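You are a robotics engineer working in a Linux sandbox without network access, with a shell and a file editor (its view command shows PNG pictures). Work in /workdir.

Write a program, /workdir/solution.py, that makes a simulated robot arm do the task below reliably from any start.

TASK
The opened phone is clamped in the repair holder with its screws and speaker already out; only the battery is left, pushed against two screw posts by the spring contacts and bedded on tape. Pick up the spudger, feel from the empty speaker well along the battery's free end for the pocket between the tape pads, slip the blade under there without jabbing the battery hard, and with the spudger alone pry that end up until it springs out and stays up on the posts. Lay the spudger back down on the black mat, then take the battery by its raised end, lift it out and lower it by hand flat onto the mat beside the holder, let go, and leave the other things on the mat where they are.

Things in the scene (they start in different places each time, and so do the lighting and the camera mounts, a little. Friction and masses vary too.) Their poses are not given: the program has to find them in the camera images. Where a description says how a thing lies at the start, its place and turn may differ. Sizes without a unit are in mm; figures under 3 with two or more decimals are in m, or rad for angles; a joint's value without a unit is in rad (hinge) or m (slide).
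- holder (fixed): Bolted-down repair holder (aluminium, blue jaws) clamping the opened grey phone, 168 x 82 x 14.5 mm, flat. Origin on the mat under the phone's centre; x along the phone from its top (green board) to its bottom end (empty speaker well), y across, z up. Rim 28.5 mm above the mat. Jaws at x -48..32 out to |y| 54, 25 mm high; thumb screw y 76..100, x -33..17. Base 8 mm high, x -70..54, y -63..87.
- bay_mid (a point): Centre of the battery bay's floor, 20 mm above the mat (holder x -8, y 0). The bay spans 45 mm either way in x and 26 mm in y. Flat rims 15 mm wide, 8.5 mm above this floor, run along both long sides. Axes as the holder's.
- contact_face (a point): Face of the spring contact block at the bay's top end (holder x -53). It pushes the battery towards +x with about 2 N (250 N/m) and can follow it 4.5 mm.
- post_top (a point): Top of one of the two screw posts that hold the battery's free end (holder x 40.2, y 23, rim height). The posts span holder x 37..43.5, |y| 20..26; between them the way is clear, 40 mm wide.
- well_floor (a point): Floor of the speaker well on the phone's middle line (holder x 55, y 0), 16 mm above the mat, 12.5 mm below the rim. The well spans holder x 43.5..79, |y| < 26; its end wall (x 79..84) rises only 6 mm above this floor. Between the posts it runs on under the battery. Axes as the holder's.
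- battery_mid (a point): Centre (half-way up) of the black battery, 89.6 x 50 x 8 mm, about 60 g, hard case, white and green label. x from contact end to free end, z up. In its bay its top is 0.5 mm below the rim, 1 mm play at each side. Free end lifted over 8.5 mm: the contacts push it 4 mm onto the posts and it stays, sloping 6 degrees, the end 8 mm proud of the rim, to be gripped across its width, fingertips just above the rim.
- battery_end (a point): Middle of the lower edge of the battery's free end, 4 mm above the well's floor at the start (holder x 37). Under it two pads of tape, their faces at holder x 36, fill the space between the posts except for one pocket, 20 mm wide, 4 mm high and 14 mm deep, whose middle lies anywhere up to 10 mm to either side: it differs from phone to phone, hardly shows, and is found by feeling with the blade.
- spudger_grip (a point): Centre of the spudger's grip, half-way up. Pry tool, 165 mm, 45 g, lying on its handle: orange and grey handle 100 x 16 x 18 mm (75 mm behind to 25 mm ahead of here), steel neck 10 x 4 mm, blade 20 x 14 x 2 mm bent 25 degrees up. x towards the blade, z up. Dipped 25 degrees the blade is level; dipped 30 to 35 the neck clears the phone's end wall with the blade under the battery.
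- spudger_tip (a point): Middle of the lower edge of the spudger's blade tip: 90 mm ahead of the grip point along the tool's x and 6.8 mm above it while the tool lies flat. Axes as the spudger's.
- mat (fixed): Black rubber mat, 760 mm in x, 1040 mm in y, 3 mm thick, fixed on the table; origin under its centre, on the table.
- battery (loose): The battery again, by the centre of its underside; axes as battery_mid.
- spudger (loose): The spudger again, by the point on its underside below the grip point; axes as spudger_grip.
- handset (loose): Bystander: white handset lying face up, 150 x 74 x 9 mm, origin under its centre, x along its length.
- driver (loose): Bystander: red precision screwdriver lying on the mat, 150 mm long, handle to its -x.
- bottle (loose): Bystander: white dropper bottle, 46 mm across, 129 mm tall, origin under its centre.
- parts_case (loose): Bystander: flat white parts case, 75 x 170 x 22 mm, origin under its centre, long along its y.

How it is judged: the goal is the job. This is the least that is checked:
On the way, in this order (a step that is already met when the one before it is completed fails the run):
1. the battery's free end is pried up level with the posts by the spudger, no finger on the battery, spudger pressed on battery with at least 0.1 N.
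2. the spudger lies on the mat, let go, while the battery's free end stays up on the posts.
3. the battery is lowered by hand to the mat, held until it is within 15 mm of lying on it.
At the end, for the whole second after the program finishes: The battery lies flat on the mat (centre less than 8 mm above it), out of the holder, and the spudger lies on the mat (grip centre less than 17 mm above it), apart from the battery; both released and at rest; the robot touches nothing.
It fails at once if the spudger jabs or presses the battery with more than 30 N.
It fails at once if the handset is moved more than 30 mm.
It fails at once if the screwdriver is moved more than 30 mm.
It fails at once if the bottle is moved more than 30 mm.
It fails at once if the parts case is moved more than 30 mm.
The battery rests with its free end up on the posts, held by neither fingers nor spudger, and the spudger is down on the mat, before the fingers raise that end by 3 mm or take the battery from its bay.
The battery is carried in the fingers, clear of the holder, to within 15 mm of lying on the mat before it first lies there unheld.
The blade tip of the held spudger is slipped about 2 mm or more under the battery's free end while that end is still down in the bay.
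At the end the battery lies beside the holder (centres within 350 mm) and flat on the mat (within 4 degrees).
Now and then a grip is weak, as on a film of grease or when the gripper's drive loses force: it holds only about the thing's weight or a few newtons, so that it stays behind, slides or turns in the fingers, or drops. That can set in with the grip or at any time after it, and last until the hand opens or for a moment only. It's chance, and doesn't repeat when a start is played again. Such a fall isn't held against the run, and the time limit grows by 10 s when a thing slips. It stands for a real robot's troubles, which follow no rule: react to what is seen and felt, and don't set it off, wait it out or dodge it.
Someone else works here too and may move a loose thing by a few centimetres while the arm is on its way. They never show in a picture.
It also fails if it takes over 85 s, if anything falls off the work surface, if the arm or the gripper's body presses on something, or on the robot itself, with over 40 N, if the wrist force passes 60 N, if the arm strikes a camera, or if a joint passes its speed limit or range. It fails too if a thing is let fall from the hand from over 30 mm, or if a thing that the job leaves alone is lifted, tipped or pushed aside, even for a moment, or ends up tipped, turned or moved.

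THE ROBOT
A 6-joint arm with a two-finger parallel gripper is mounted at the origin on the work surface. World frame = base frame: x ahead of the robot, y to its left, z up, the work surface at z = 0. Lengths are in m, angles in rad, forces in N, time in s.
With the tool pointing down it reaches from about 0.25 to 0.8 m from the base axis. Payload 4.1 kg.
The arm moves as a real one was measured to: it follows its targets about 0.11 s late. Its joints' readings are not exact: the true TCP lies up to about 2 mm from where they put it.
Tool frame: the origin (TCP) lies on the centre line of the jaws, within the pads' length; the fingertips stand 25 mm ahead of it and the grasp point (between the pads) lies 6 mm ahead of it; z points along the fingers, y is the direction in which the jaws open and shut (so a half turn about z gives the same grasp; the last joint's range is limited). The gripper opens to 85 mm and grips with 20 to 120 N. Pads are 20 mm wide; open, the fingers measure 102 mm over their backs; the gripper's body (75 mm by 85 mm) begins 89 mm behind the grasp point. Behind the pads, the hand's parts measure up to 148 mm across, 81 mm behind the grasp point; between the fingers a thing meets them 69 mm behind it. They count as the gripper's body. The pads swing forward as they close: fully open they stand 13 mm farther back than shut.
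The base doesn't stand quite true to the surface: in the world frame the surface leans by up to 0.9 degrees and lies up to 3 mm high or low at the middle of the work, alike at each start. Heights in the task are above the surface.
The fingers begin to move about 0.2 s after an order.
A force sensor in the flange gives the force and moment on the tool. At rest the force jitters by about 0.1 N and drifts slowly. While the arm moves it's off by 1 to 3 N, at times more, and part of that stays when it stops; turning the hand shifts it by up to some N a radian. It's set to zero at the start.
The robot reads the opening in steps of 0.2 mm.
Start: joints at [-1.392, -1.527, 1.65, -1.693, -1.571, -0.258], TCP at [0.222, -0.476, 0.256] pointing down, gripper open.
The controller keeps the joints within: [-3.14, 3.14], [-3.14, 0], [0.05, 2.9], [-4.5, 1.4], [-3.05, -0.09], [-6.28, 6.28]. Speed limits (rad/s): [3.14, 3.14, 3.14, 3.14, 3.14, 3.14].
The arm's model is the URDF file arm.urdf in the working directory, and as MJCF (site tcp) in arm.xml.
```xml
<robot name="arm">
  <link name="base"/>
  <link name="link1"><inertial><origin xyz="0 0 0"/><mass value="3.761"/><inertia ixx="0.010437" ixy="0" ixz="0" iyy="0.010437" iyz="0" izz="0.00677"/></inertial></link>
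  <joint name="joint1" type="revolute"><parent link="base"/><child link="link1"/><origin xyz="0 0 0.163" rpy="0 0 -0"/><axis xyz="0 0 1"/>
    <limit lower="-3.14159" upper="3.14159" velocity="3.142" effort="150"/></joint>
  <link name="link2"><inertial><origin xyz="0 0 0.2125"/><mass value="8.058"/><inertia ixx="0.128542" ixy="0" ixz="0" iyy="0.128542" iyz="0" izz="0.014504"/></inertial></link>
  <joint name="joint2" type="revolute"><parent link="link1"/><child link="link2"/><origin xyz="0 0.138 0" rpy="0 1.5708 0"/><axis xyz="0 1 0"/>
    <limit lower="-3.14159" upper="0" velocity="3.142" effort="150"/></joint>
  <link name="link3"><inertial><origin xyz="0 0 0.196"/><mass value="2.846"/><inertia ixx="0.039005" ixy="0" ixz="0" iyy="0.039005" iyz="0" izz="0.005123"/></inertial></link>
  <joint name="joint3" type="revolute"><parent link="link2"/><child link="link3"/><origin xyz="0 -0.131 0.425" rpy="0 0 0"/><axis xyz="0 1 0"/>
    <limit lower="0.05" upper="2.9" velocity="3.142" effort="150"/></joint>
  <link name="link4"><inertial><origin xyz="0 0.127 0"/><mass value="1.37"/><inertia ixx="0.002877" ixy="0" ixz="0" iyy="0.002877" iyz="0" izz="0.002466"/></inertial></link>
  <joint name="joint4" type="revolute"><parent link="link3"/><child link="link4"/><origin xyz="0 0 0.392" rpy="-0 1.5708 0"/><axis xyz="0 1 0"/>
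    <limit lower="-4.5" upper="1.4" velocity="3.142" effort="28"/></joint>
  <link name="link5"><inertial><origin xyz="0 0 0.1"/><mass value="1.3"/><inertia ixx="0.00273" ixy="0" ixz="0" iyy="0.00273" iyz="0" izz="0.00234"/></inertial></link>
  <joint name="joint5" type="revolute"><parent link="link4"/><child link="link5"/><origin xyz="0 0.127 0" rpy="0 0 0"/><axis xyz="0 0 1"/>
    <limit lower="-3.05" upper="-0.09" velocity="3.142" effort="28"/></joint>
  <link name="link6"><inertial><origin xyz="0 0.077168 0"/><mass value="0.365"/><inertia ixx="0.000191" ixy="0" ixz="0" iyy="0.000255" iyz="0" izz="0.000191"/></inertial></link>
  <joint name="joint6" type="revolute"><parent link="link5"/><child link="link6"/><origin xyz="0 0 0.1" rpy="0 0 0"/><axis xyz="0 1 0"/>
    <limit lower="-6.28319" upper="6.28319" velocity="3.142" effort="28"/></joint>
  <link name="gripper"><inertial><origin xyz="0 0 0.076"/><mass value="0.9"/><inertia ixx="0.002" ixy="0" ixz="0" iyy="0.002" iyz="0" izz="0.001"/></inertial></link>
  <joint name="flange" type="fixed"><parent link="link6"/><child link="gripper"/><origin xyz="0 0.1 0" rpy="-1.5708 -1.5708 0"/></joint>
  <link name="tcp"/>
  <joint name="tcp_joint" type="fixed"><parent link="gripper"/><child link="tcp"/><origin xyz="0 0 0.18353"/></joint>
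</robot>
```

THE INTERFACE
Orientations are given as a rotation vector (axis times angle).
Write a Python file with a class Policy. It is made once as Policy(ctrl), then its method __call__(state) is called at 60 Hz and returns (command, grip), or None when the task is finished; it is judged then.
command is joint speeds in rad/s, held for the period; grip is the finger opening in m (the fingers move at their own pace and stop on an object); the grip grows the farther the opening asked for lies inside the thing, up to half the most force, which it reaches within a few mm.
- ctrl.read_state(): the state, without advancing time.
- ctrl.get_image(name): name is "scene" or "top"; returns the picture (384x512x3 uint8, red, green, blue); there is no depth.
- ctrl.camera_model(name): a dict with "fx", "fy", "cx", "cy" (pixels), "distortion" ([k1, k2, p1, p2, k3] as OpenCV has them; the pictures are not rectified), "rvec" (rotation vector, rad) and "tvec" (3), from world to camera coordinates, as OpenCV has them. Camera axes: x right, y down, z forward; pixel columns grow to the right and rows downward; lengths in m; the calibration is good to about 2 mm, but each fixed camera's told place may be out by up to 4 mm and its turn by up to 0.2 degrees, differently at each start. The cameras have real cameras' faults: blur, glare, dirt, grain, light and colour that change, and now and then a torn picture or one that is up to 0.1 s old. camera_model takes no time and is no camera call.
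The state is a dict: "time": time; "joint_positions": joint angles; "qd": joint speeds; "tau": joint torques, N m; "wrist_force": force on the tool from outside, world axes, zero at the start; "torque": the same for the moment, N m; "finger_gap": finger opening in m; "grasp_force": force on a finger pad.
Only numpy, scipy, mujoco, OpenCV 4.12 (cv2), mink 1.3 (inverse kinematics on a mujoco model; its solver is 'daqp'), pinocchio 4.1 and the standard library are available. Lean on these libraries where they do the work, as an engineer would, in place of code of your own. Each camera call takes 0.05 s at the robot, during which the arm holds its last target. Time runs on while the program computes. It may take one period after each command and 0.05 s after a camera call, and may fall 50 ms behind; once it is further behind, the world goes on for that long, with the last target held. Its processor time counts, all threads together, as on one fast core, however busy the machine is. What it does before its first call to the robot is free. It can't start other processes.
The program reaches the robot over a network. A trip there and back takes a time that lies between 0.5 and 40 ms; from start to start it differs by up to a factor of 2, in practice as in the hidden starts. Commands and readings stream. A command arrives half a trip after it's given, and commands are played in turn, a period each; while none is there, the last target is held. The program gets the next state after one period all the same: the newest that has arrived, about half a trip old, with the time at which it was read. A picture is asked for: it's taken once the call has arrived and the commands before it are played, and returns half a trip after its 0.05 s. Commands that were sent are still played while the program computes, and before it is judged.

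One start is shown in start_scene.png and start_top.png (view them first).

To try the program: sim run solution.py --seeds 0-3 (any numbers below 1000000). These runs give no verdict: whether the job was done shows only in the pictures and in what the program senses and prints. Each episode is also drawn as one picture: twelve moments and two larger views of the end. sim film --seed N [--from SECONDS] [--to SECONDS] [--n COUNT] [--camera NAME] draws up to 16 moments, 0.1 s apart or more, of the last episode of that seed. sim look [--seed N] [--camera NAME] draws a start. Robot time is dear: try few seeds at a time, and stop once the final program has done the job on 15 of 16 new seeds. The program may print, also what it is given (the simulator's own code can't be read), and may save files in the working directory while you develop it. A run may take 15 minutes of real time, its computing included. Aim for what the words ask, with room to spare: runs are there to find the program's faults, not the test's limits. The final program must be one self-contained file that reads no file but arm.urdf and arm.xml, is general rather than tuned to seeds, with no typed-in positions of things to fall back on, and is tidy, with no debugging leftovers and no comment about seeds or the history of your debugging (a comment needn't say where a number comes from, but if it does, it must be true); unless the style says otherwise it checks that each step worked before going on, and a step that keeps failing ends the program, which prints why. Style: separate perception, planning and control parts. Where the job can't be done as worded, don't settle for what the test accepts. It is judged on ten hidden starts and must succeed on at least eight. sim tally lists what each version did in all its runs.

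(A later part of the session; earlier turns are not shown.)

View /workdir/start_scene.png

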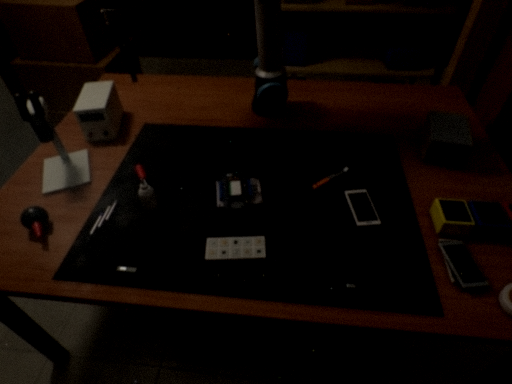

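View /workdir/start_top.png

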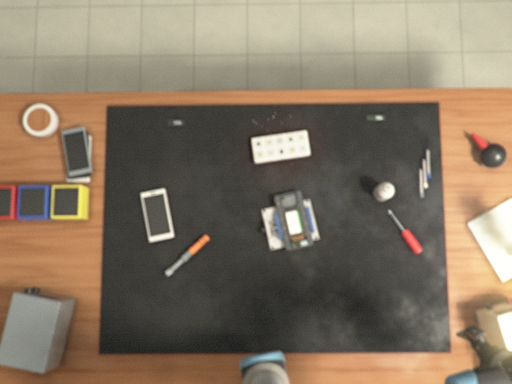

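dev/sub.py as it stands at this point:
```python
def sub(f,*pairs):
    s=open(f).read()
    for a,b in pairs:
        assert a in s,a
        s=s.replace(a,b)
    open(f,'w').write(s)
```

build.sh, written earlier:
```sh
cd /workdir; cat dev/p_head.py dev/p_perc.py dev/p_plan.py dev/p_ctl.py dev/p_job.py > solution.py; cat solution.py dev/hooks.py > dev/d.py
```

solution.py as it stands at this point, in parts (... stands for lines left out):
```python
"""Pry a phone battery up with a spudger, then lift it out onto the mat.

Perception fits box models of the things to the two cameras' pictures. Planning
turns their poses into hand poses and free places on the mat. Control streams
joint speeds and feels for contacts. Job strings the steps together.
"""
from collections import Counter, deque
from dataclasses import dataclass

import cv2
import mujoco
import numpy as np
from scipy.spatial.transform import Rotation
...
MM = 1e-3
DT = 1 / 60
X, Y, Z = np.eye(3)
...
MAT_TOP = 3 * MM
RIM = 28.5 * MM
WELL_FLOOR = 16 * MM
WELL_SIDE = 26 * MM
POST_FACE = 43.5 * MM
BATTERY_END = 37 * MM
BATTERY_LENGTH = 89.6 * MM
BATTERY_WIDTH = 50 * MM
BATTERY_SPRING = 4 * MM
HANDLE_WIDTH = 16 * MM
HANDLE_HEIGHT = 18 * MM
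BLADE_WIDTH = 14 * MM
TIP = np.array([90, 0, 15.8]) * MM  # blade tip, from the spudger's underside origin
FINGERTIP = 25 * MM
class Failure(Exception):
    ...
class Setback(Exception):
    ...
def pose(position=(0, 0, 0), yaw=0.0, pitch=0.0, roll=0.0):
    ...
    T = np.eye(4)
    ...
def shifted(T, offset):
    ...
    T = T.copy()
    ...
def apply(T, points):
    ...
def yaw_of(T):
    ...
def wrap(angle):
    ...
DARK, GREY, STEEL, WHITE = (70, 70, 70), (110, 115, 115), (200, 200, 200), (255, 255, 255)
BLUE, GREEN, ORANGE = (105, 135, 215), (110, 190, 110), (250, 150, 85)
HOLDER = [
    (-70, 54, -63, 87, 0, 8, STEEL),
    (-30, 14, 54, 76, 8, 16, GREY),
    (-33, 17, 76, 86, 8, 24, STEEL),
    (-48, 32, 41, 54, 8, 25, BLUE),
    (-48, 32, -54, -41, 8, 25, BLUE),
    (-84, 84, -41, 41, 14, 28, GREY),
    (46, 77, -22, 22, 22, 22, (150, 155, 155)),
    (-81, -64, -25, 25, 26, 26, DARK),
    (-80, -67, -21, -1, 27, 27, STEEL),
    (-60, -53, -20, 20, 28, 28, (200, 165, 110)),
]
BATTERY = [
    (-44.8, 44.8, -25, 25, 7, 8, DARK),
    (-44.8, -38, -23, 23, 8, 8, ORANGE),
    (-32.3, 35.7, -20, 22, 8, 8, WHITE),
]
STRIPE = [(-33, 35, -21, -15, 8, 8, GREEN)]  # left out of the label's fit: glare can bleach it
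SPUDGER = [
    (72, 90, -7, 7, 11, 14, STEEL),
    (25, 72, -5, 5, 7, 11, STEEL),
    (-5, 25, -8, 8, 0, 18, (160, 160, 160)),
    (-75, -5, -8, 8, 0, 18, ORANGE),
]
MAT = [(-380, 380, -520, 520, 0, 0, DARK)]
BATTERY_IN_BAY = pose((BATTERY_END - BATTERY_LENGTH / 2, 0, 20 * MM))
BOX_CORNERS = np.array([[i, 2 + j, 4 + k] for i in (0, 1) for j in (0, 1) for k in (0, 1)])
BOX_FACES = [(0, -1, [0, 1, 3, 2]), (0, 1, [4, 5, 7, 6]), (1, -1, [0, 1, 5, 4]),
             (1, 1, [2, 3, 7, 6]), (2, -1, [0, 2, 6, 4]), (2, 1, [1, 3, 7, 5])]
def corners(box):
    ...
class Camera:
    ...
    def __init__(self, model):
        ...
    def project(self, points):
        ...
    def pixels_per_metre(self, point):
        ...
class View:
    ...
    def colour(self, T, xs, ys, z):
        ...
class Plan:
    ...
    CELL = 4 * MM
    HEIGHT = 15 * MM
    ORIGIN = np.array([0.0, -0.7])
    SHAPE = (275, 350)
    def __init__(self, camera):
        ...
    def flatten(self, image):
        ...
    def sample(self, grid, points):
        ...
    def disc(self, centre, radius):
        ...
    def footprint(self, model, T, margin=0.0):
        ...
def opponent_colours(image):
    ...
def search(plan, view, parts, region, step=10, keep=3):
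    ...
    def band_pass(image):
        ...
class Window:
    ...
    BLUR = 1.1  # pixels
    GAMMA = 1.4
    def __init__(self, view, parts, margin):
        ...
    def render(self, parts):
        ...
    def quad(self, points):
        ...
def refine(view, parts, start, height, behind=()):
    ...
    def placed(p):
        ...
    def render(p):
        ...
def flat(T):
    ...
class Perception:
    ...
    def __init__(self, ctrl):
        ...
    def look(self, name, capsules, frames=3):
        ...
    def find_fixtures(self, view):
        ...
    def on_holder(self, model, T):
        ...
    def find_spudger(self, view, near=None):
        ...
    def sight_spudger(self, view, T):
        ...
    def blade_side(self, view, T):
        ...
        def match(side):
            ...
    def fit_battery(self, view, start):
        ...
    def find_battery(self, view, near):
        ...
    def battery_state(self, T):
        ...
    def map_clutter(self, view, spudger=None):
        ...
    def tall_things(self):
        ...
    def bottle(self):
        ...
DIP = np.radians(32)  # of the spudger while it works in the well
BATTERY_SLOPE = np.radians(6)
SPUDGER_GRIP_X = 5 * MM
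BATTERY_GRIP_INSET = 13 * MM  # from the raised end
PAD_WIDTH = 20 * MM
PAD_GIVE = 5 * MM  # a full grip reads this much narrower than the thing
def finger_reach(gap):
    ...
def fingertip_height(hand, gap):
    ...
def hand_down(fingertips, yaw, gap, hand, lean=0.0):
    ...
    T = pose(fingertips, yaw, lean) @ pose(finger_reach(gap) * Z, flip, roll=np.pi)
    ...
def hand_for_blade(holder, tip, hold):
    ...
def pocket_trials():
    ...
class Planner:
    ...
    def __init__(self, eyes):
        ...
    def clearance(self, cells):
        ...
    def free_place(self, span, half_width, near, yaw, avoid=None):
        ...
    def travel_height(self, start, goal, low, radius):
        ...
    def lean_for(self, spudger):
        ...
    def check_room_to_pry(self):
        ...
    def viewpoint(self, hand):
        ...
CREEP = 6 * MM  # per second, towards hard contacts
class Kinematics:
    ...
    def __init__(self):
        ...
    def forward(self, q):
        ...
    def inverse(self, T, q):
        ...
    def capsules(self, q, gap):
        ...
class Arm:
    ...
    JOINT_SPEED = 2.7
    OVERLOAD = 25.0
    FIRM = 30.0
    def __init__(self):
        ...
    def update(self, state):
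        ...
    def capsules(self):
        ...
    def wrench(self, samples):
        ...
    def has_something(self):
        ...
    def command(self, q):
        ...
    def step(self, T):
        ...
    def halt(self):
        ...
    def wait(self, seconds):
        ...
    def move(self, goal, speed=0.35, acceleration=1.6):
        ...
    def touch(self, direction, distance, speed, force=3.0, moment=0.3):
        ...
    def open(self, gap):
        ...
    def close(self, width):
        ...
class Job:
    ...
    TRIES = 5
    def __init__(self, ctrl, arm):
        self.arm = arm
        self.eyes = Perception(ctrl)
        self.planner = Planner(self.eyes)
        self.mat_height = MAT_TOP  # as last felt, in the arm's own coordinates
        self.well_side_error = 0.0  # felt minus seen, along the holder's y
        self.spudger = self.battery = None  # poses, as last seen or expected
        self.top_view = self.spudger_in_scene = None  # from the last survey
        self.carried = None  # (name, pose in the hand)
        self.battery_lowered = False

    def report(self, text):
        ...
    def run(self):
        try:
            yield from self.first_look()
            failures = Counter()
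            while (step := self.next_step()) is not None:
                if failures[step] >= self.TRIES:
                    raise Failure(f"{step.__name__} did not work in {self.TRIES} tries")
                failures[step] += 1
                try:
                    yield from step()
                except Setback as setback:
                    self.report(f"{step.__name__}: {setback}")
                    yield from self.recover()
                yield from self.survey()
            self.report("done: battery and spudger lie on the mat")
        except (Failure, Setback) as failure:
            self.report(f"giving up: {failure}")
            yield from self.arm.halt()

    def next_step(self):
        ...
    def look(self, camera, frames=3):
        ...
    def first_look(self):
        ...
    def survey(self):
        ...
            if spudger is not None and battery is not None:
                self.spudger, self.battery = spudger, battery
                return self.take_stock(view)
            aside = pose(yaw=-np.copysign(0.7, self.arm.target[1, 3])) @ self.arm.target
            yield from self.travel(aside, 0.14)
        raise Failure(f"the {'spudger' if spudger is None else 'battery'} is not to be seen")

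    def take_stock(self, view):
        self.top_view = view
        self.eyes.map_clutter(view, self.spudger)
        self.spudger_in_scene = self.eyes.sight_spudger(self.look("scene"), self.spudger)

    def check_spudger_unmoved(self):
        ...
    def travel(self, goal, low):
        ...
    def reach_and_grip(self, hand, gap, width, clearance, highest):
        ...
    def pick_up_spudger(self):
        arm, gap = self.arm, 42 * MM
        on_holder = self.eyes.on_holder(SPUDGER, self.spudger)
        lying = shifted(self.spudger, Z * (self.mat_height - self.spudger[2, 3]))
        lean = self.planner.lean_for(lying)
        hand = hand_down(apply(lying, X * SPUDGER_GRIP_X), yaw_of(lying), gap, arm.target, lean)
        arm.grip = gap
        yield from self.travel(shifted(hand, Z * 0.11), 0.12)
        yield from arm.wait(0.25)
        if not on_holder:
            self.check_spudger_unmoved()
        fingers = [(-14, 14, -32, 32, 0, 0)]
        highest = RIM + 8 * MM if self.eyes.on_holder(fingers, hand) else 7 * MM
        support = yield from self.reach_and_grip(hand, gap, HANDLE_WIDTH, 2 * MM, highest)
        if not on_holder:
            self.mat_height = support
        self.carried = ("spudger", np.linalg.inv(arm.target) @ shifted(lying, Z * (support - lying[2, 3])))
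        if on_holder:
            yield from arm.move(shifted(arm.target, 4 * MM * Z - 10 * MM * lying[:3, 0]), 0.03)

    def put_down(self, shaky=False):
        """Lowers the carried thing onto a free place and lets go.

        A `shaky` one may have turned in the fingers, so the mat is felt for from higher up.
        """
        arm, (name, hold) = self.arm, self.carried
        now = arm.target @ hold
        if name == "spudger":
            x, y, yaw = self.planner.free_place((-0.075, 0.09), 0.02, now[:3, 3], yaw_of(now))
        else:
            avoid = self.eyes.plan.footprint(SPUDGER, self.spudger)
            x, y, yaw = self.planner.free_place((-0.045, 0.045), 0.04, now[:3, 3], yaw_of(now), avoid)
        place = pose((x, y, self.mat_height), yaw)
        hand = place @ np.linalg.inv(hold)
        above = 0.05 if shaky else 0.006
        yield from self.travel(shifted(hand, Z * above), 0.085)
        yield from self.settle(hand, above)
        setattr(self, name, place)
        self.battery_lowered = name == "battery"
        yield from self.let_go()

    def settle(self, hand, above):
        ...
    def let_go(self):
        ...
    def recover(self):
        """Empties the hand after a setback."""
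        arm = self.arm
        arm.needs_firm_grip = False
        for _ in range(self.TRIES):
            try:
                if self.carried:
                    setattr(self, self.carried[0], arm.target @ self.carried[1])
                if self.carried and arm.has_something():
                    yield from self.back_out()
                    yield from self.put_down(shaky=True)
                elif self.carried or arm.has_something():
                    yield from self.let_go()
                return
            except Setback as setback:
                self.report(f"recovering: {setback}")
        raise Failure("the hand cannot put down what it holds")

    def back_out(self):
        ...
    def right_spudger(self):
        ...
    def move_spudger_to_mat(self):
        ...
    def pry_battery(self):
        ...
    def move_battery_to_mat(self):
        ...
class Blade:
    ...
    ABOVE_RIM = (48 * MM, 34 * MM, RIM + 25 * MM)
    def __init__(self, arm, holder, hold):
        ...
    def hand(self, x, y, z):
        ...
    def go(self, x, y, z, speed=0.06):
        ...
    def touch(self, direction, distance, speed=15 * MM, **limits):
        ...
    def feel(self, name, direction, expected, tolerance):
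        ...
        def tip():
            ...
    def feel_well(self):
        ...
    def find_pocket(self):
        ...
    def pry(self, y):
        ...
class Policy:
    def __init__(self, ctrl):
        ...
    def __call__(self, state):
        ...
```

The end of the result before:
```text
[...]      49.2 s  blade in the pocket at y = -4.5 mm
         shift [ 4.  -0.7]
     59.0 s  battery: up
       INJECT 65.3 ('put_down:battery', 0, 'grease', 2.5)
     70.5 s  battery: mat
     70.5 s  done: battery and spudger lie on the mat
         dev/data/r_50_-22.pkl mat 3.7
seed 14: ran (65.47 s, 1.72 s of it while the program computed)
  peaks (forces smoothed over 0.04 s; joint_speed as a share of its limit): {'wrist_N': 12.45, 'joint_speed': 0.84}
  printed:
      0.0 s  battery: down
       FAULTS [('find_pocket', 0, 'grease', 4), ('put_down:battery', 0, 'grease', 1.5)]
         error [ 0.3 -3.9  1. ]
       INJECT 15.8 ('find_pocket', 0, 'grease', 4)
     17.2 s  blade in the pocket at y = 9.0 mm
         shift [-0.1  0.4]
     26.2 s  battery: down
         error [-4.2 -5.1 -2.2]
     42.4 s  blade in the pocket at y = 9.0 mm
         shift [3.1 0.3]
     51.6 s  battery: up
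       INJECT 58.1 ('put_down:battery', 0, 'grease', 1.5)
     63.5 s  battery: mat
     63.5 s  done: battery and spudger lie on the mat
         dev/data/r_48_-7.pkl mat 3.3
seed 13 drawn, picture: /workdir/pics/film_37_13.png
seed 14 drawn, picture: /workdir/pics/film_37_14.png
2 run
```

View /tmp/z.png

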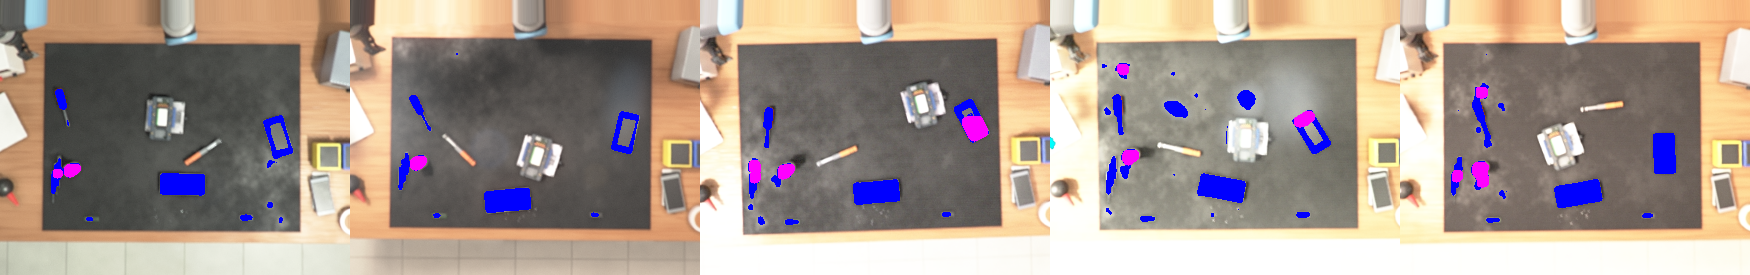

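```bash
cd /workdir; python - <<'E'
import pickle,glob,numpy as np
for f in sorted(glob.glob('dev/data/r_*.pkl')):
    L,H,I=pickle.load(open(f,'rb'));z=np.array([l['T'][2,3] for l in L]);M=np.array([l['torque'] for l in L]);up=np.abs(np.diff(z)-.01/60)<2e-6
    i=0;o=[]
    while i<len(up)-70:
        if up[i:i+70].all():
            d=np.linalg.norm((M[i:i+84]+M[i+1:i+85])/2-M[i-5:i].mean(0),axis=1);o.append((round(L[i]['time']),d.max().round(3),np.median(d).round(3)));i+=90
        i+=1
    print(f,[tuple(map(float,a)) for a in o])
E
sim film --seed 14 --from 57.5 --to 63 --n 12 --camera scene
```

View /workdir/pics/film_37_14.png

```text
dev/data/r_43_-23.pkl [(28.0, 0.106, 0.024)]
dev/data/r_46_5.pkl [(34.0, 0.134, 0.028)]
dev/data/r_48_-7.pkl [(17.0, 0.097, 0.078), (43.0, 0.112, 0.024)]
dev/data/r_48_3.pkl [(50.0, 0.154, 0.037)]
dev/data/r_49_20.pkl [(20.0, 0.128, 0.032)]
dev/data/r_50_-22.pkl [(49.0, 0.146, 0.043)]
dev/data/r_52_23.pkl [(19.0, 0.134, 0.082)]
dev/data/r_54_-19.pkl [(22.0, 0.126, 0.031)]
dev/data/r_54_-9.pkl [(24.0, 0.143, 0.03)]
dev/data/r_56_-11.pkl [(25.0, 0.206, 0.072)]
dev/data/r_56_-27.pkl []
dev/data/r_58_16.pkl [(22.0, 0.104, 0.025)]
dev/data/r_60_-19.pkl []
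dev/data/r_61_23.pkl [(27.0, 0.198, 0.066)]
dev/data/r_64_13.pkl [(19.0, 0.125, 0.026)]
picture: /workdir/pics/part_2_14.png
```

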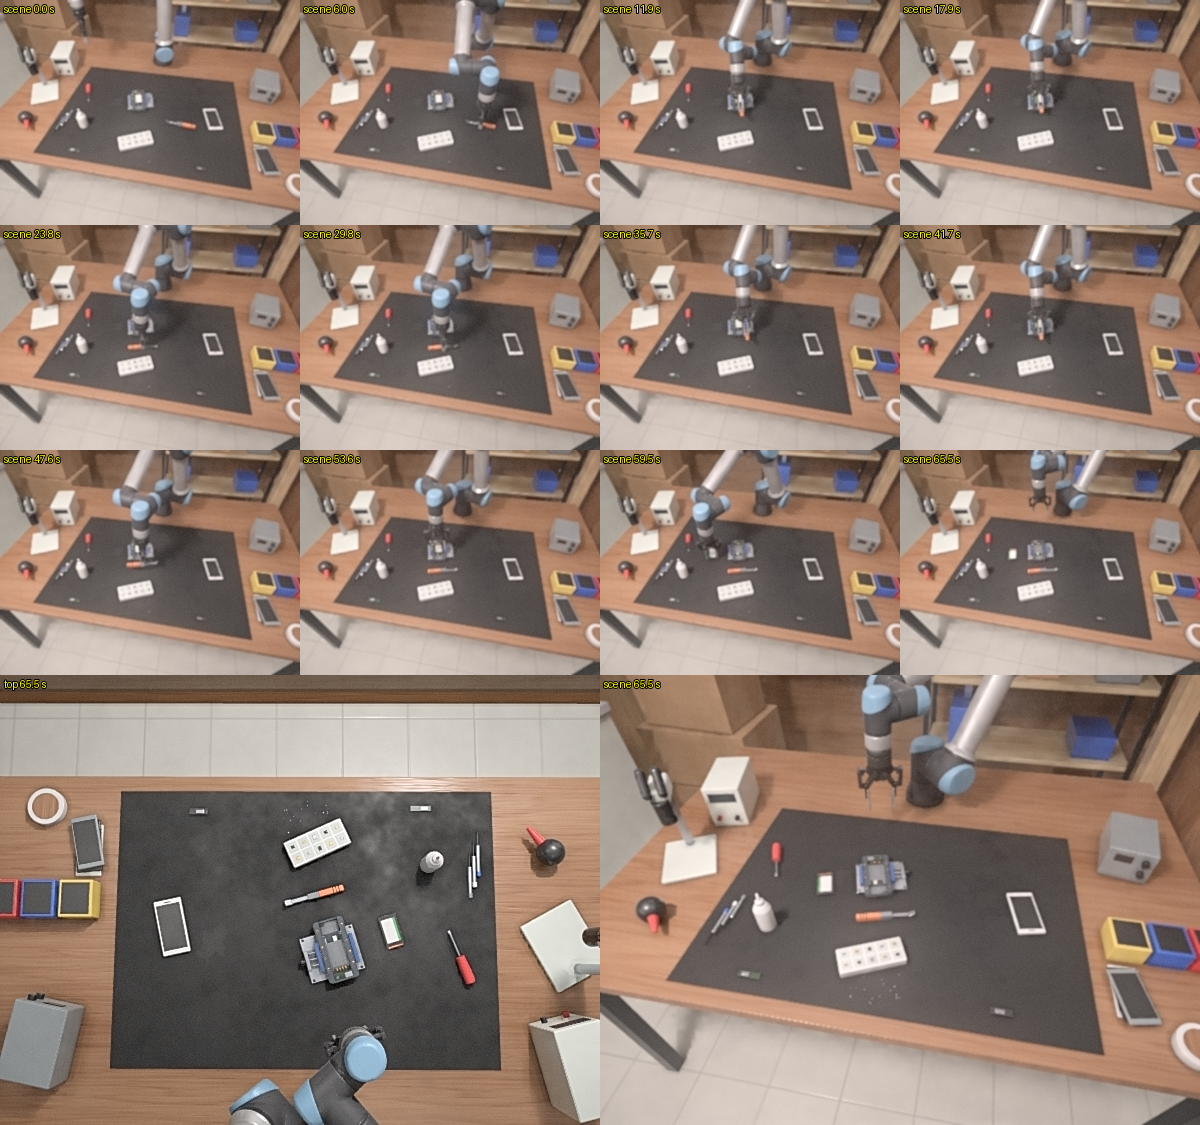

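```bash
cd /workdir/dev; python - <<'E'
from sub import sub
sub('p_job.py',("""        support = yield from self.reach_and_grip(hand, gap, HANDLE_WIDTH, 2 * MM, highest)
""","""        if highest < HANDLE_HEIGHT:
            yield from arm.move(shifted(hand, Z * (HANDLE_HEIGHT + 4 * MM)))
            if (yield from arm.touch(-Z, 8 * MM, 14 * MM, force=5, moment=0.6)):
                raise Setback("a fingertip landed on the handle")
        support = yield from self.reach_and_grip(hand, gap, HANDLE_WIDTH, 2 * MM, highest)
"""),
("failures = Counter()","tries = Counter()"),("failures[step]","tries[step]"),
("""        self.spudger = self.battery = None  # poses, as last seen or expected
""","""        self.spudger = self.battery = None  # poses, as last seen or expected
"""),
("        setattr(self, name, place)\n","        self.expect(name, place)\n"),
("setattr(self, self.carried[0], arm.target @ self.carried[1])","self.expect(self.carried[0], arm.target @ self.carried[1])"),
("""    def take_stock(""",'''    def expect(self, name, T):
        """Notes where the next survey should look for a thing first."""
        if name == "spudger":
            self.spudger = T
        else:
            self.battery = T

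    def take_stock('''))
sub('p_head.py',("joint speeds and feels for contacts. Job strings the steps together.","joint speeds and feels for contacts. The job part strings the steps together and\nlooks after each one whether it worked."))
E
cd ..; sh dev/build.sh; python - <<'E'
exec(open('solution.py').read())
import pickle,glob
class C:
    def camera_model(s,n): return M[n]
for f in sorted(glob.glob('dev/data/r_*.pkl')):
    L,H,I=pickle.load(open(f,'rb'));M={n:m for t,n,m,_,_ in I};P=Perception(C())
    V=[(t,n,View(Camera(m),im.astype('f4'),hid)) for t,n,m,im,hid in I];P.find_fixtures(V[0][2]);o=[];bay=np.linalg.inv(P.holder@BATTERY_IN_BAY)
    for (t,n,v),(t2,n2,v2) in zip(V,V[1:]):
        if n=='top' and n2=='scene':
            B=P.find_battery(v,H[:3,3]);st=B is not None and P.battery_state(B);o.append('%s %.1f'%(st,1e3*((bay@B)[0,3]-(bay@P.battery_at_start)[0,3]/2)) if st in('up','down') else st)
    print(f,o)
E
sed -n '/^# ---.* job/,$p' solution.py; awk 'length>115' solution.py; wc -l solution.py; python -m pyflakes solution.py
```

```text
dev/data/r_43_-23.pkl ['down -0.0', 'down 0.1', 'up 3.8', 'mat']
dev/data/r_46_5.pkl ['down 0.3', 'down -0.8', 'down -0.6', 'up 2.7', 'mat', 'mat']
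dev/data/r_48_-7.pkl ['down 0.1', 'down 0.0', 'up 3.3', 'mat']
dev/data/r_48_3.pkl ['down 0.2', 'down 0.0', 'down 0.3', 'up 4.0', 'mat']
dev/data/r_49_20.pkl ['down 0.1', 'down 0.9', 'up 4.6', 'mat']
dev/data/r_50_-22.pkl ['down 0.1', 'down 0.0', 'down 0.1', 'up 4.1', 'mat']
dev/data/r_52_23.pkl ['down 0.5', 'up 4.3', 'astray']
dev/data/r_54_-19.pkl ['down 0.1', 'up 4.5', 'up 4.7', 'mat']
dev/data/r_54_-9.pkl ['down 0.4', 'down 0.4', 'up 4.5', 'mat']
dev/data/r_56_-11.pkl ['down -0.0', 'down 0.9', 'up 4.9', 'mat']
dev/data/r_56_-27.pkl ['down 0.3', 'down 0.3']
dev/data/r_58_16.pkl ['down 0.2', 'down 0.2', 'up 4.2', 'astray', 'mat', 'astray', 'mat']
dev/data/r_60_-19.pkl ['down -0.1', 'down -0.3', 'up 3.2', 'up 3.1', 'up 3.1', 'mat']
dev/data/r_61_23.pkl ['down 0.2', 'down 0.1', 'up 4.6', 'mat']
dev/data/r_64_13.pkl ['down 0.2', 'up 4.8', 'astray']
# ------------------------------------------------------------------------- job

class Job:
    """Looks, does the step that the scene calls for, and looks again until all is done."""

    TRIES = 5

    def __init__(self, ctrl, arm):
        self.arm = arm
        self.eyes = Perception(ctrl)
        self.planner = Planner(self.eyes)
        self.mat_height = MAT_TOP  # as last felt, in the arm's own coordinates
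        self.well_side_error = 0.0  # felt minus seen, along the holder's y
        self.spudger = self.battery = None  # poses, as last seen or expected
        self.top_view = self.spudger_in_scene = None  # from the last survey
        self.carried = None  # (name, pose in the hand)
        self.battery_lowered = False

    def report(self, text):
        print(f"{self.arm.state['time']:5.1f} s  {text}")

    def run(self):
        try:
            yield from self.first_look()
            tries = Counter()
            while (step := self.next_step()) is not None:
                if tries[step] >= self.TRIES:
                    raise Failure(f"{step.__name__} did not work in {self.TRIES} tries")
                tries[step] += 1
                try:
                    yield from step()
                except Setback as setback:
                    self.report(f"{step.__name__}: {setback}")
                    yield from self.recover()
                yield from self.survey()
            self.report("done: battery and spudger lie on the mat")
        except (Failure, Setback) as failure:
            self.report(f"giving up: {failure}")
            yield from self.arm.halt()

    def next_step(self):
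        state = self.eyes.battery_state(self.battery)
        self.report(f"battery: {state}")
        if self.eyes.on_holder(SPUDGER, self.spudger):
            return self.move_spudger_to_mat
        if state == "down":
            return self.pry_battery
        if state != "mat" or not self.battery_lowered:
            return self.move_battery_to_mat
        return None

    # Looking

    def look(self, camera, frames=3):
        return self.eyes.look(camera, self.arm.capsules(), frames)

    def first_look(self):
        for _ in range(self.TRIES):
            view = self.look("top", 5)
            if self.eyes.find_fixtures(view):
                self.battery = self.eyes.battery_at_start
                self.spudger = self.eyes.find_spudger(view)
                if self.spudger is not None:
                    return self.take_stock(view)
            yield from self.arm.wait(0.2)
        raise Failure("the holder with its battery, or the spudger, is not to be seen")

    def survey(self):
        """Draws the arm back and finds the battery and the spudger afresh."""
        yield from self.travel(self.planner.viewpoint(self.arm.target), 0.08)
        for attempt in range(self.TRIES):
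            yield from self.arm.wait(0.25)
            view = self.look("top", 3 + 2 * attempt)
            spudger = self.eyes.find_spudger(view, self.spudger[:3, 3])
            battery = self.eyes.find_battery(view, self.battery[:3, 3])
            if spudger is not None and battery is not None:
                self.spudger, self.battery = spudger, battery
                return self.take_stock(view)
            aside = pose(yaw=-np.copysign(0.7, self.arm.target[1, 3])) @ self.arm.target
            yield from self.travel(aside, 0.14)
        raise Failure(f"the {'spudger' if spudger is None else 'battery'} is not to be seen")

    def expect(self, name, T):
        """Notes where the next survey should look for a thing first."""
        if name == "spudger":
            self.spudger = T
        else:
            self.battery = T

    def take_stock(self, view):
        self.top_view = view
        self.eyes.map_clutter(view, self.spudger)
        self.spudger_in_scene = self.eyes.sight_spudger(self.look("scene"), self.spudger)

    def check_spudger_unmoved(self):
        """From above it the arm hides it from the top camera, so the scene camera compares."""
        if self.spudger_in_scene is None:
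            return
        now = self.eyes.sight_spudger(self.look("scene"), self.spudger)
        handle = np.array([[-60, 0, 9], [-10, 0, 9]]) * MM
        if now is None or np.abs(apply(now, handle) - apply(self.spudger_in_scene, handle)).max() > 4 * MM:
            raise Setback("the spudger has been moved")

    # Moving things

    def travel(self, goal, low):
        """Rises to `low` or a safer height, crosses over, and comes to the goal."""
        arm = self.arm
        radius = 0.115 if self.carried and self.carried[0] == "spudger" else 0.1
        height = self.planner.travel_height(arm.target, goal, low, radius)
        if arm.target[2, 3] < height - 2 * MM:
            yield from arm.move(shifted(arm.target, Z * (height - arm.target[2, 3])))
        if goal[2, 3] < height - 2 * MM:
            yield from arm.move(shifted(goal, Z * (height - goal[2, 3])))
        yield from arm.move(goal)

    def reach_and_grip(self, hand, gap, width, clearance, highest):
        """Feels for the support with the fingertips, backs off and grips.

        Returns the support's height, which may lie up to `highest` above where `hand` has it.
        """
        arm = self.arm
        yield from arm.move(shifted(hand, Z * (highest + 1 * MM)))
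        felt = yield from arm.touch(-Z, highest + 10 * MM, CREEP, moment=0.4)
        support = fingertip_height(arm.target, gap)
        if arm.target[2, 3] - hand[2, 3] > highest:
            raise Setback("the fingertips landed on something")
        if felt:
            swing = support - fingertip_height(arm.target, width)
            yield from arm.move(shifted(arm.target, Z * (clearance + swing)))
        for _ in range(2):
            if (yield from arm.close(width)):
                return support
            between_fingers = arm.has_something()
            yield from arm.open(width + 10 * MM if between_fingers else gap)
            if not between_fingers:
                break
            self.report("the grip is not firm; opened to grip again")
        raise Setback("no firm grip")

    def pick_up_spudger(self):
        arm, gap = self.arm, 42 * MM
        on_holder = self.eyes.on_holder(SPUDGER, self.spudger)
        lying = shifted(self.spudger, Z * (self.mat_height - self.spudger[2, 3]))
        lean = self.planner.lean_for(lying)
        hand = hand_down(apply(lying, X * SPUDGER_GRIP_X), yaw_of(lying), gap, arm.target, lean)
        arm.grip = gap
        yield from self.travel(shifted(hand, Z * 0.11), 0.12)
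        yield from arm.wait(0.25)
        if not on_holder:
            self.check_spudger_unmoved()
        fingers = [(-14, 14, -32, 32, 0, 0)]
        highest = RIM + 8 * MM if self.eyes.on_holder(fingers, hand) else 7 * MM
        if highest < HANDLE_HEIGHT:
            yield from arm.move(shifted(hand, Z * (HANDLE_HEIGHT + 4 * MM)))
            if (yield from arm.touch(-Z, 8 * MM, 14 * MM, force=5, moment=0.6)):
                raise Setback("a fingertip landed on the handle")
        support = yield from self.reach_and_grip(hand, gap, HANDLE_WIDTH, 2 * MM, highest)
        if not on_holder:
            self.mat_height = support
        self.carried = ("spudger", np.linalg.inv(arm.target) @ shifted(lying, Z * (support - lying[2, 3])))
        if on_holder:
            yield from arm.move(shifted(arm.target, 4 * MM * Z - 10 * MM * lying[:3, 0]), 0.03)

    def put_down(self, shaky=False):
        """Lowers the carried thing onto a free place and lets go.

        A `shaky` one may have turned in the fingers, so the mat is felt for from higher up.
        """
        arm, (name, hold) = self.arm, self.carried
        now = arm.target @ hold
        if name == "spudger":
            x, y, yaw = self.planner.free_place((-0.075, 0.09), 0.02, now[:3, 3], yaw_of(now))
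        else:
            avoid = self.eyes.plan.footprint(SPUDGER, self.spudger)
            x, y, yaw = self.planner.free_place((-0.045, 0.045), 0.04, now[:3, 3], yaw_of(now), avoid)
        place = pose((x, y, self.mat_height), yaw)
        hand = place @ np.linalg.inv(hold)
        above = 0.05 if shaky else 0.006
        yield from self.travel(shifted(hand, Z * above), 0.085)
        yield from self.settle(hand, above)
        self.expect(name, place)
        self.battery_lowered = name == "battery"
        yield from self.let_go()

    def settle(self, hand, above):
        """Feels the carried thing down onto the mat; one that hangs askew is pressed level."""
        arm = self.arm
        felt = above > 6 * MM and (yield from arm.touch(-Z, above - 6 * MM, 30 * MM, moment=0.4))
        felt = felt or (yield from arm.touch(-Z, 14 * MM, CREEP, moment=0.4))
        spare = arm.target[2, 3] - hand[2, 3]
        if felt and spare > 5 * MM:
            self.report(f"it hangs {spare / MM:.0f} mm low; pressing it level")
            yield from arm.touch(-Z, spare, 0.02, force=18, moment=np.inf)
        if not felt or arm.target[2, 3] - hand[2, 3] > 12 * MM:
            raise Setback("the thing does not come to lie on the mat")

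    def let_go(self):
        arm = self.arm
        yield from arm.open(min(85 * MM, arm.state["finger_gap"] + 25 * MM))
        self.carried = None

    def recover(self):
        """Empties the hand after a setback."""
        arm = self.arm
        arm.needs_firm_grip = False
        for _ in range(self.TRIES):
            try:
                if self.carried:
                    self.expect(self.carried[0], arm.target @ self.carried[1])
                if self.carried and arm.has_something():
                    yield from self.back_out()
                    yield from self.put_down(shaky=True)
                elif self.carried or arm.has_something():
                    yield from self.let_go()
                return
            except Setback as setback:
                self.report(f"recovering: {setback}")
        raise Failure("the hand cannot put down what it holds")

    def back_out(self):
        """Gently draws a carried spudger's blade out of the phone, if it is in there."""
        name, hold = self.carried
        holder = self.eyes.holder
        x, y, z = apply(np.linalg.inv(holder) @ self.arm.target @ hold, TIP) / MM
        if name == "spudger" and 10 < x < 75 and abs(y) < 45 and z < 45:
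            back = holder[:3, :3] @ (np.cos(0.35), 0, np.sin(0.35))
            yield from self.arm.touch(back, 18 * MM, 25 * MM, force=8, moment=2.0)
            yield from self.arm.touch(Z, 40 * MM, 50 * MM, force=8, moment=2.0)

    def right_spudger(self):
        """Rolls the gripped spudger off its side, with a fingertip moving forwards and up."""
        arm, gap = self.arm, 55 * MM
        lying = arm.target @ self.carried[1]
        push = -self.eyes.blade_side(self.top_view, self.spudger) * lying[:3, 1]
        yield from arm.open(gap)
        self.carried = None
        start = shifted(arm.target, push * ((gap - HANDLE_HEIGHT) / 2 - 2 * MM))
        start = shifted(start, Z * (self.mat_height + 10 * MM - fingertip_height(start, gap)))
        yield from arm.move(start, 0.06)
        yield from arm.move(shifted(start, 18 * MM * push + 9 * MM * Z), 0.03)
        yield from arm.move(shifted(start, 32 * MM * push + 11 * MM * Z), 0.04)

    # The steps

    def move_spudger_to_mat(self):
        yield from self.pick_up_spudger()
        yield from self.put_down(shaky=True)

    def pry_battery(self):
        self.planner.check_room_to_pry()
        yield from self.pick_up_spudger()
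        if self.arm.held_gap + PAD_GIVE > HANDLE_HEIGHT - 0.5 * MM:
            self.report("the spudger lies on its side; rolling it over")
            return (yield from self.right_spudger())
        holder = shifted(self.eyes.holder, Z * (self.mat_height - MAT_TOP))
        blade = Blade(self.arm, holder, self.carried[1])
        self.arm.needs_firm_grip = True
        yield from self.travel(blade.hand(*Blade.ABOVE_RIM), 0.085)
        yield from blade.feel_well()
        self.well_side_error = blade.error[1]
        pocket = yield from blade.find_pocket()
        self.report(f"blade in the pocket at y = {pocket / MM:.1f} mm")
        yield from blade.pry(pocket)
        self.arm.needs_firm_grip = False
        yield from self.arm.wait(0.2)
        self.eyes.map_clutter(self.look("top"), self.arm.target @ self.carried[1])
        yield from self.put_down()

    def move_battery_to_mat(self):
        arm, gap, holder = self.arm, 68 * MM, self.eyes.holder
        state = self.eyes.battery_state(self.battery)
        self.battery_lowered = False
        if state == "up":
            centre = (BATTERY_END + BATTERY_SPRING - BATTERY_LENGTH / 2, self.well_side_error, 0)
            lying = pose(apply(holder, centre), yaw_of(holder))
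            grip_x, support, slope = BATTERY_LENGTH / 2 - BATTERY_GRIP_INSET, RIM, BATTERY_SLOPE
        else:
            lying, gap = self.battery, 78 * MM
            grip_x, support, slope = 0.0, (RIM if state == "astray" else 0.0), 0.0
        fingertips = np.r_[apply(lying, X * grip_x)[:2], self.mat_height + support]
        hand = hand_down(fingertips, yaw_of(lying), gap, arm.target)
        arm.grip = gap
        yield from self.travel(shifted(hand, Z * 0.03), 0.08)
        highest = 9 * MM if state == "astray" else 6 * MM
        felt = yield from self.reach_and_grip(hand, gap, BATTERY_WIDTH, 1.2 * MM, highest)
        if state != "astray":
            self.mat_height = felt - support
        gripped = pose((*arm.target[:2, 3], felt - BATTERY_GRIP_INSET * np.sin(slope)), yaw_of(lying), -slope)
        self.carried = ("battery", np.linalg.inv(arm.target) @ gripped @ pose(-grip_x * X))
        yield from arm.move(shifted(arm.target, 15 * MM * Z + 2 * MM * lying[:3, 0]), 0.03)
        yield from self.put_down(shaky=state == "astray")


class Blade:
    """Work with the held spudger's tip, in holder coordinates corrected by touch."""

    ABOVE_RIM = (48 * MM, 34 * MM, RIM + 25 * MM)

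    def __init__(self, arm, holder, hold):
        self.arm, self.holder, self.hold = arm, holder, hold
        self.error = np.zeros(3)  # felt minus seen

    def hand(self, x, y, z):
        return hand_for_blade(self.holder, self.error + (x, y, z), self.hold)

    def go(self, x, y, z, speed=0.06):
        yield from self.arm.move(self.hand(x, y, z), speed)

    def touch(self, direction, distance, speed=15 * MM, **limits):
        return (yield from self.arm.touch(self.holder[:3, :3] @ direction, distance, speed, **limits))

    def feel(self, name, direction, expected, tolerance):
        """Touches a face that lies at `expected` on the direction's axis, and corrects by it."""
        def tip():
            return (apply(np.linalg.inv(self.holder) @ self.arm.target @ self.hold, TIP) - self.error)[axis]

        axis = np.argmax(np.abs(direction))
        felt = yield from self.touch(direction, abs(expected - tip()) + tolerance)
        if not felt or abs(tip() - expected) > tolerance:
            raise Setback(f"the blade does not feel {name} where it should be")
        self.error[axis] += tip() - expected

    def feel_well(self):
        """Takes bearings on the rim, the well's side, a post and the well's floor."""
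        level, side = 23 * MM, WELL_SIDE - BLADE_WIDTH / 2
        yield from self.go(*self.ABOVE_RIM[:2], RIM + 12 * MM)
        yield from self.feel("the rim", -Z, RIM, 10 * MM)
        yield from self.go(*self.ABOVE_RIM[:2], RIM + 4 * MM)
        yield from self.go(57 * MM, 4 * MM, RIM + 4 * MM, 0.1)
        if (yield from self.touch(-Z, RIM + 4 * MM - level, 25 * MM)):
            raise Setback("the blade does not get into the well")
        yield from self.feel("the well's side", Y, side, 11 * MM)
        yield from self.go(57 * MM, side - 2 * MM, level)
        yield from self.feel("the post", -X, POST_FACE, 13 * MM)
        yield from self.go(POST_FACE + 3 * MM, side - 3 * MM, level)
        yield from self.go(POST_FACE + 3 * MM, 9 * MM, level - 2 * MM)
        yield from self.go(BATTERY_END + 4 * MM, 9 * MM, WELL_FLOOR + 3 * MM)
        yield from self.feel("the well's floor", -Z, WELL_FLOOR, 2.5 * MM)

    def find_pocket(self):
        """Pushes lightly at the tape pads, place by place, until the blade slips in."""
        before, level = BATTERY_END + 2 * MM, WELL_FLOOR + 0.8 * MM
        for y in pocket_trials():
            yield from self.go(before, y, level)
            if not (yield from self.touch(-X, 10 * MM, 12 * MM, moment=0.45)):
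                return y
            yield from self.go(before, y, level)
        raise Setback("the blade finds no pocket")

    def pry(self, y):
        """Lifts the battery's end past the posts, sets it down on them and draws the blade out."""
        if (yield from self.touch(Z, 13 * MM, 10 * MM, force=12, moment=np.inf)):
            raise Setback("the battery does not give")
        yield from self.arm.wait(0.2)
        yield from self.go(BATTERY_END - 8 * MM, y, 23 * MM, 0.012)
        yield from self.go(52 * MM, y, 23 * MM, 0.04)
        yield from self.go(58 * MM, y, RIM + 25 * MM)


class Policy:
    def __init__(self, ctrl):
        self.arm = Arm()
        self.commands = Job(ctrl, self.arm).run()

    def __call__(self, state):
        self.arm.update(state)
        return next(self.commands, None)
1108 solution.py
```

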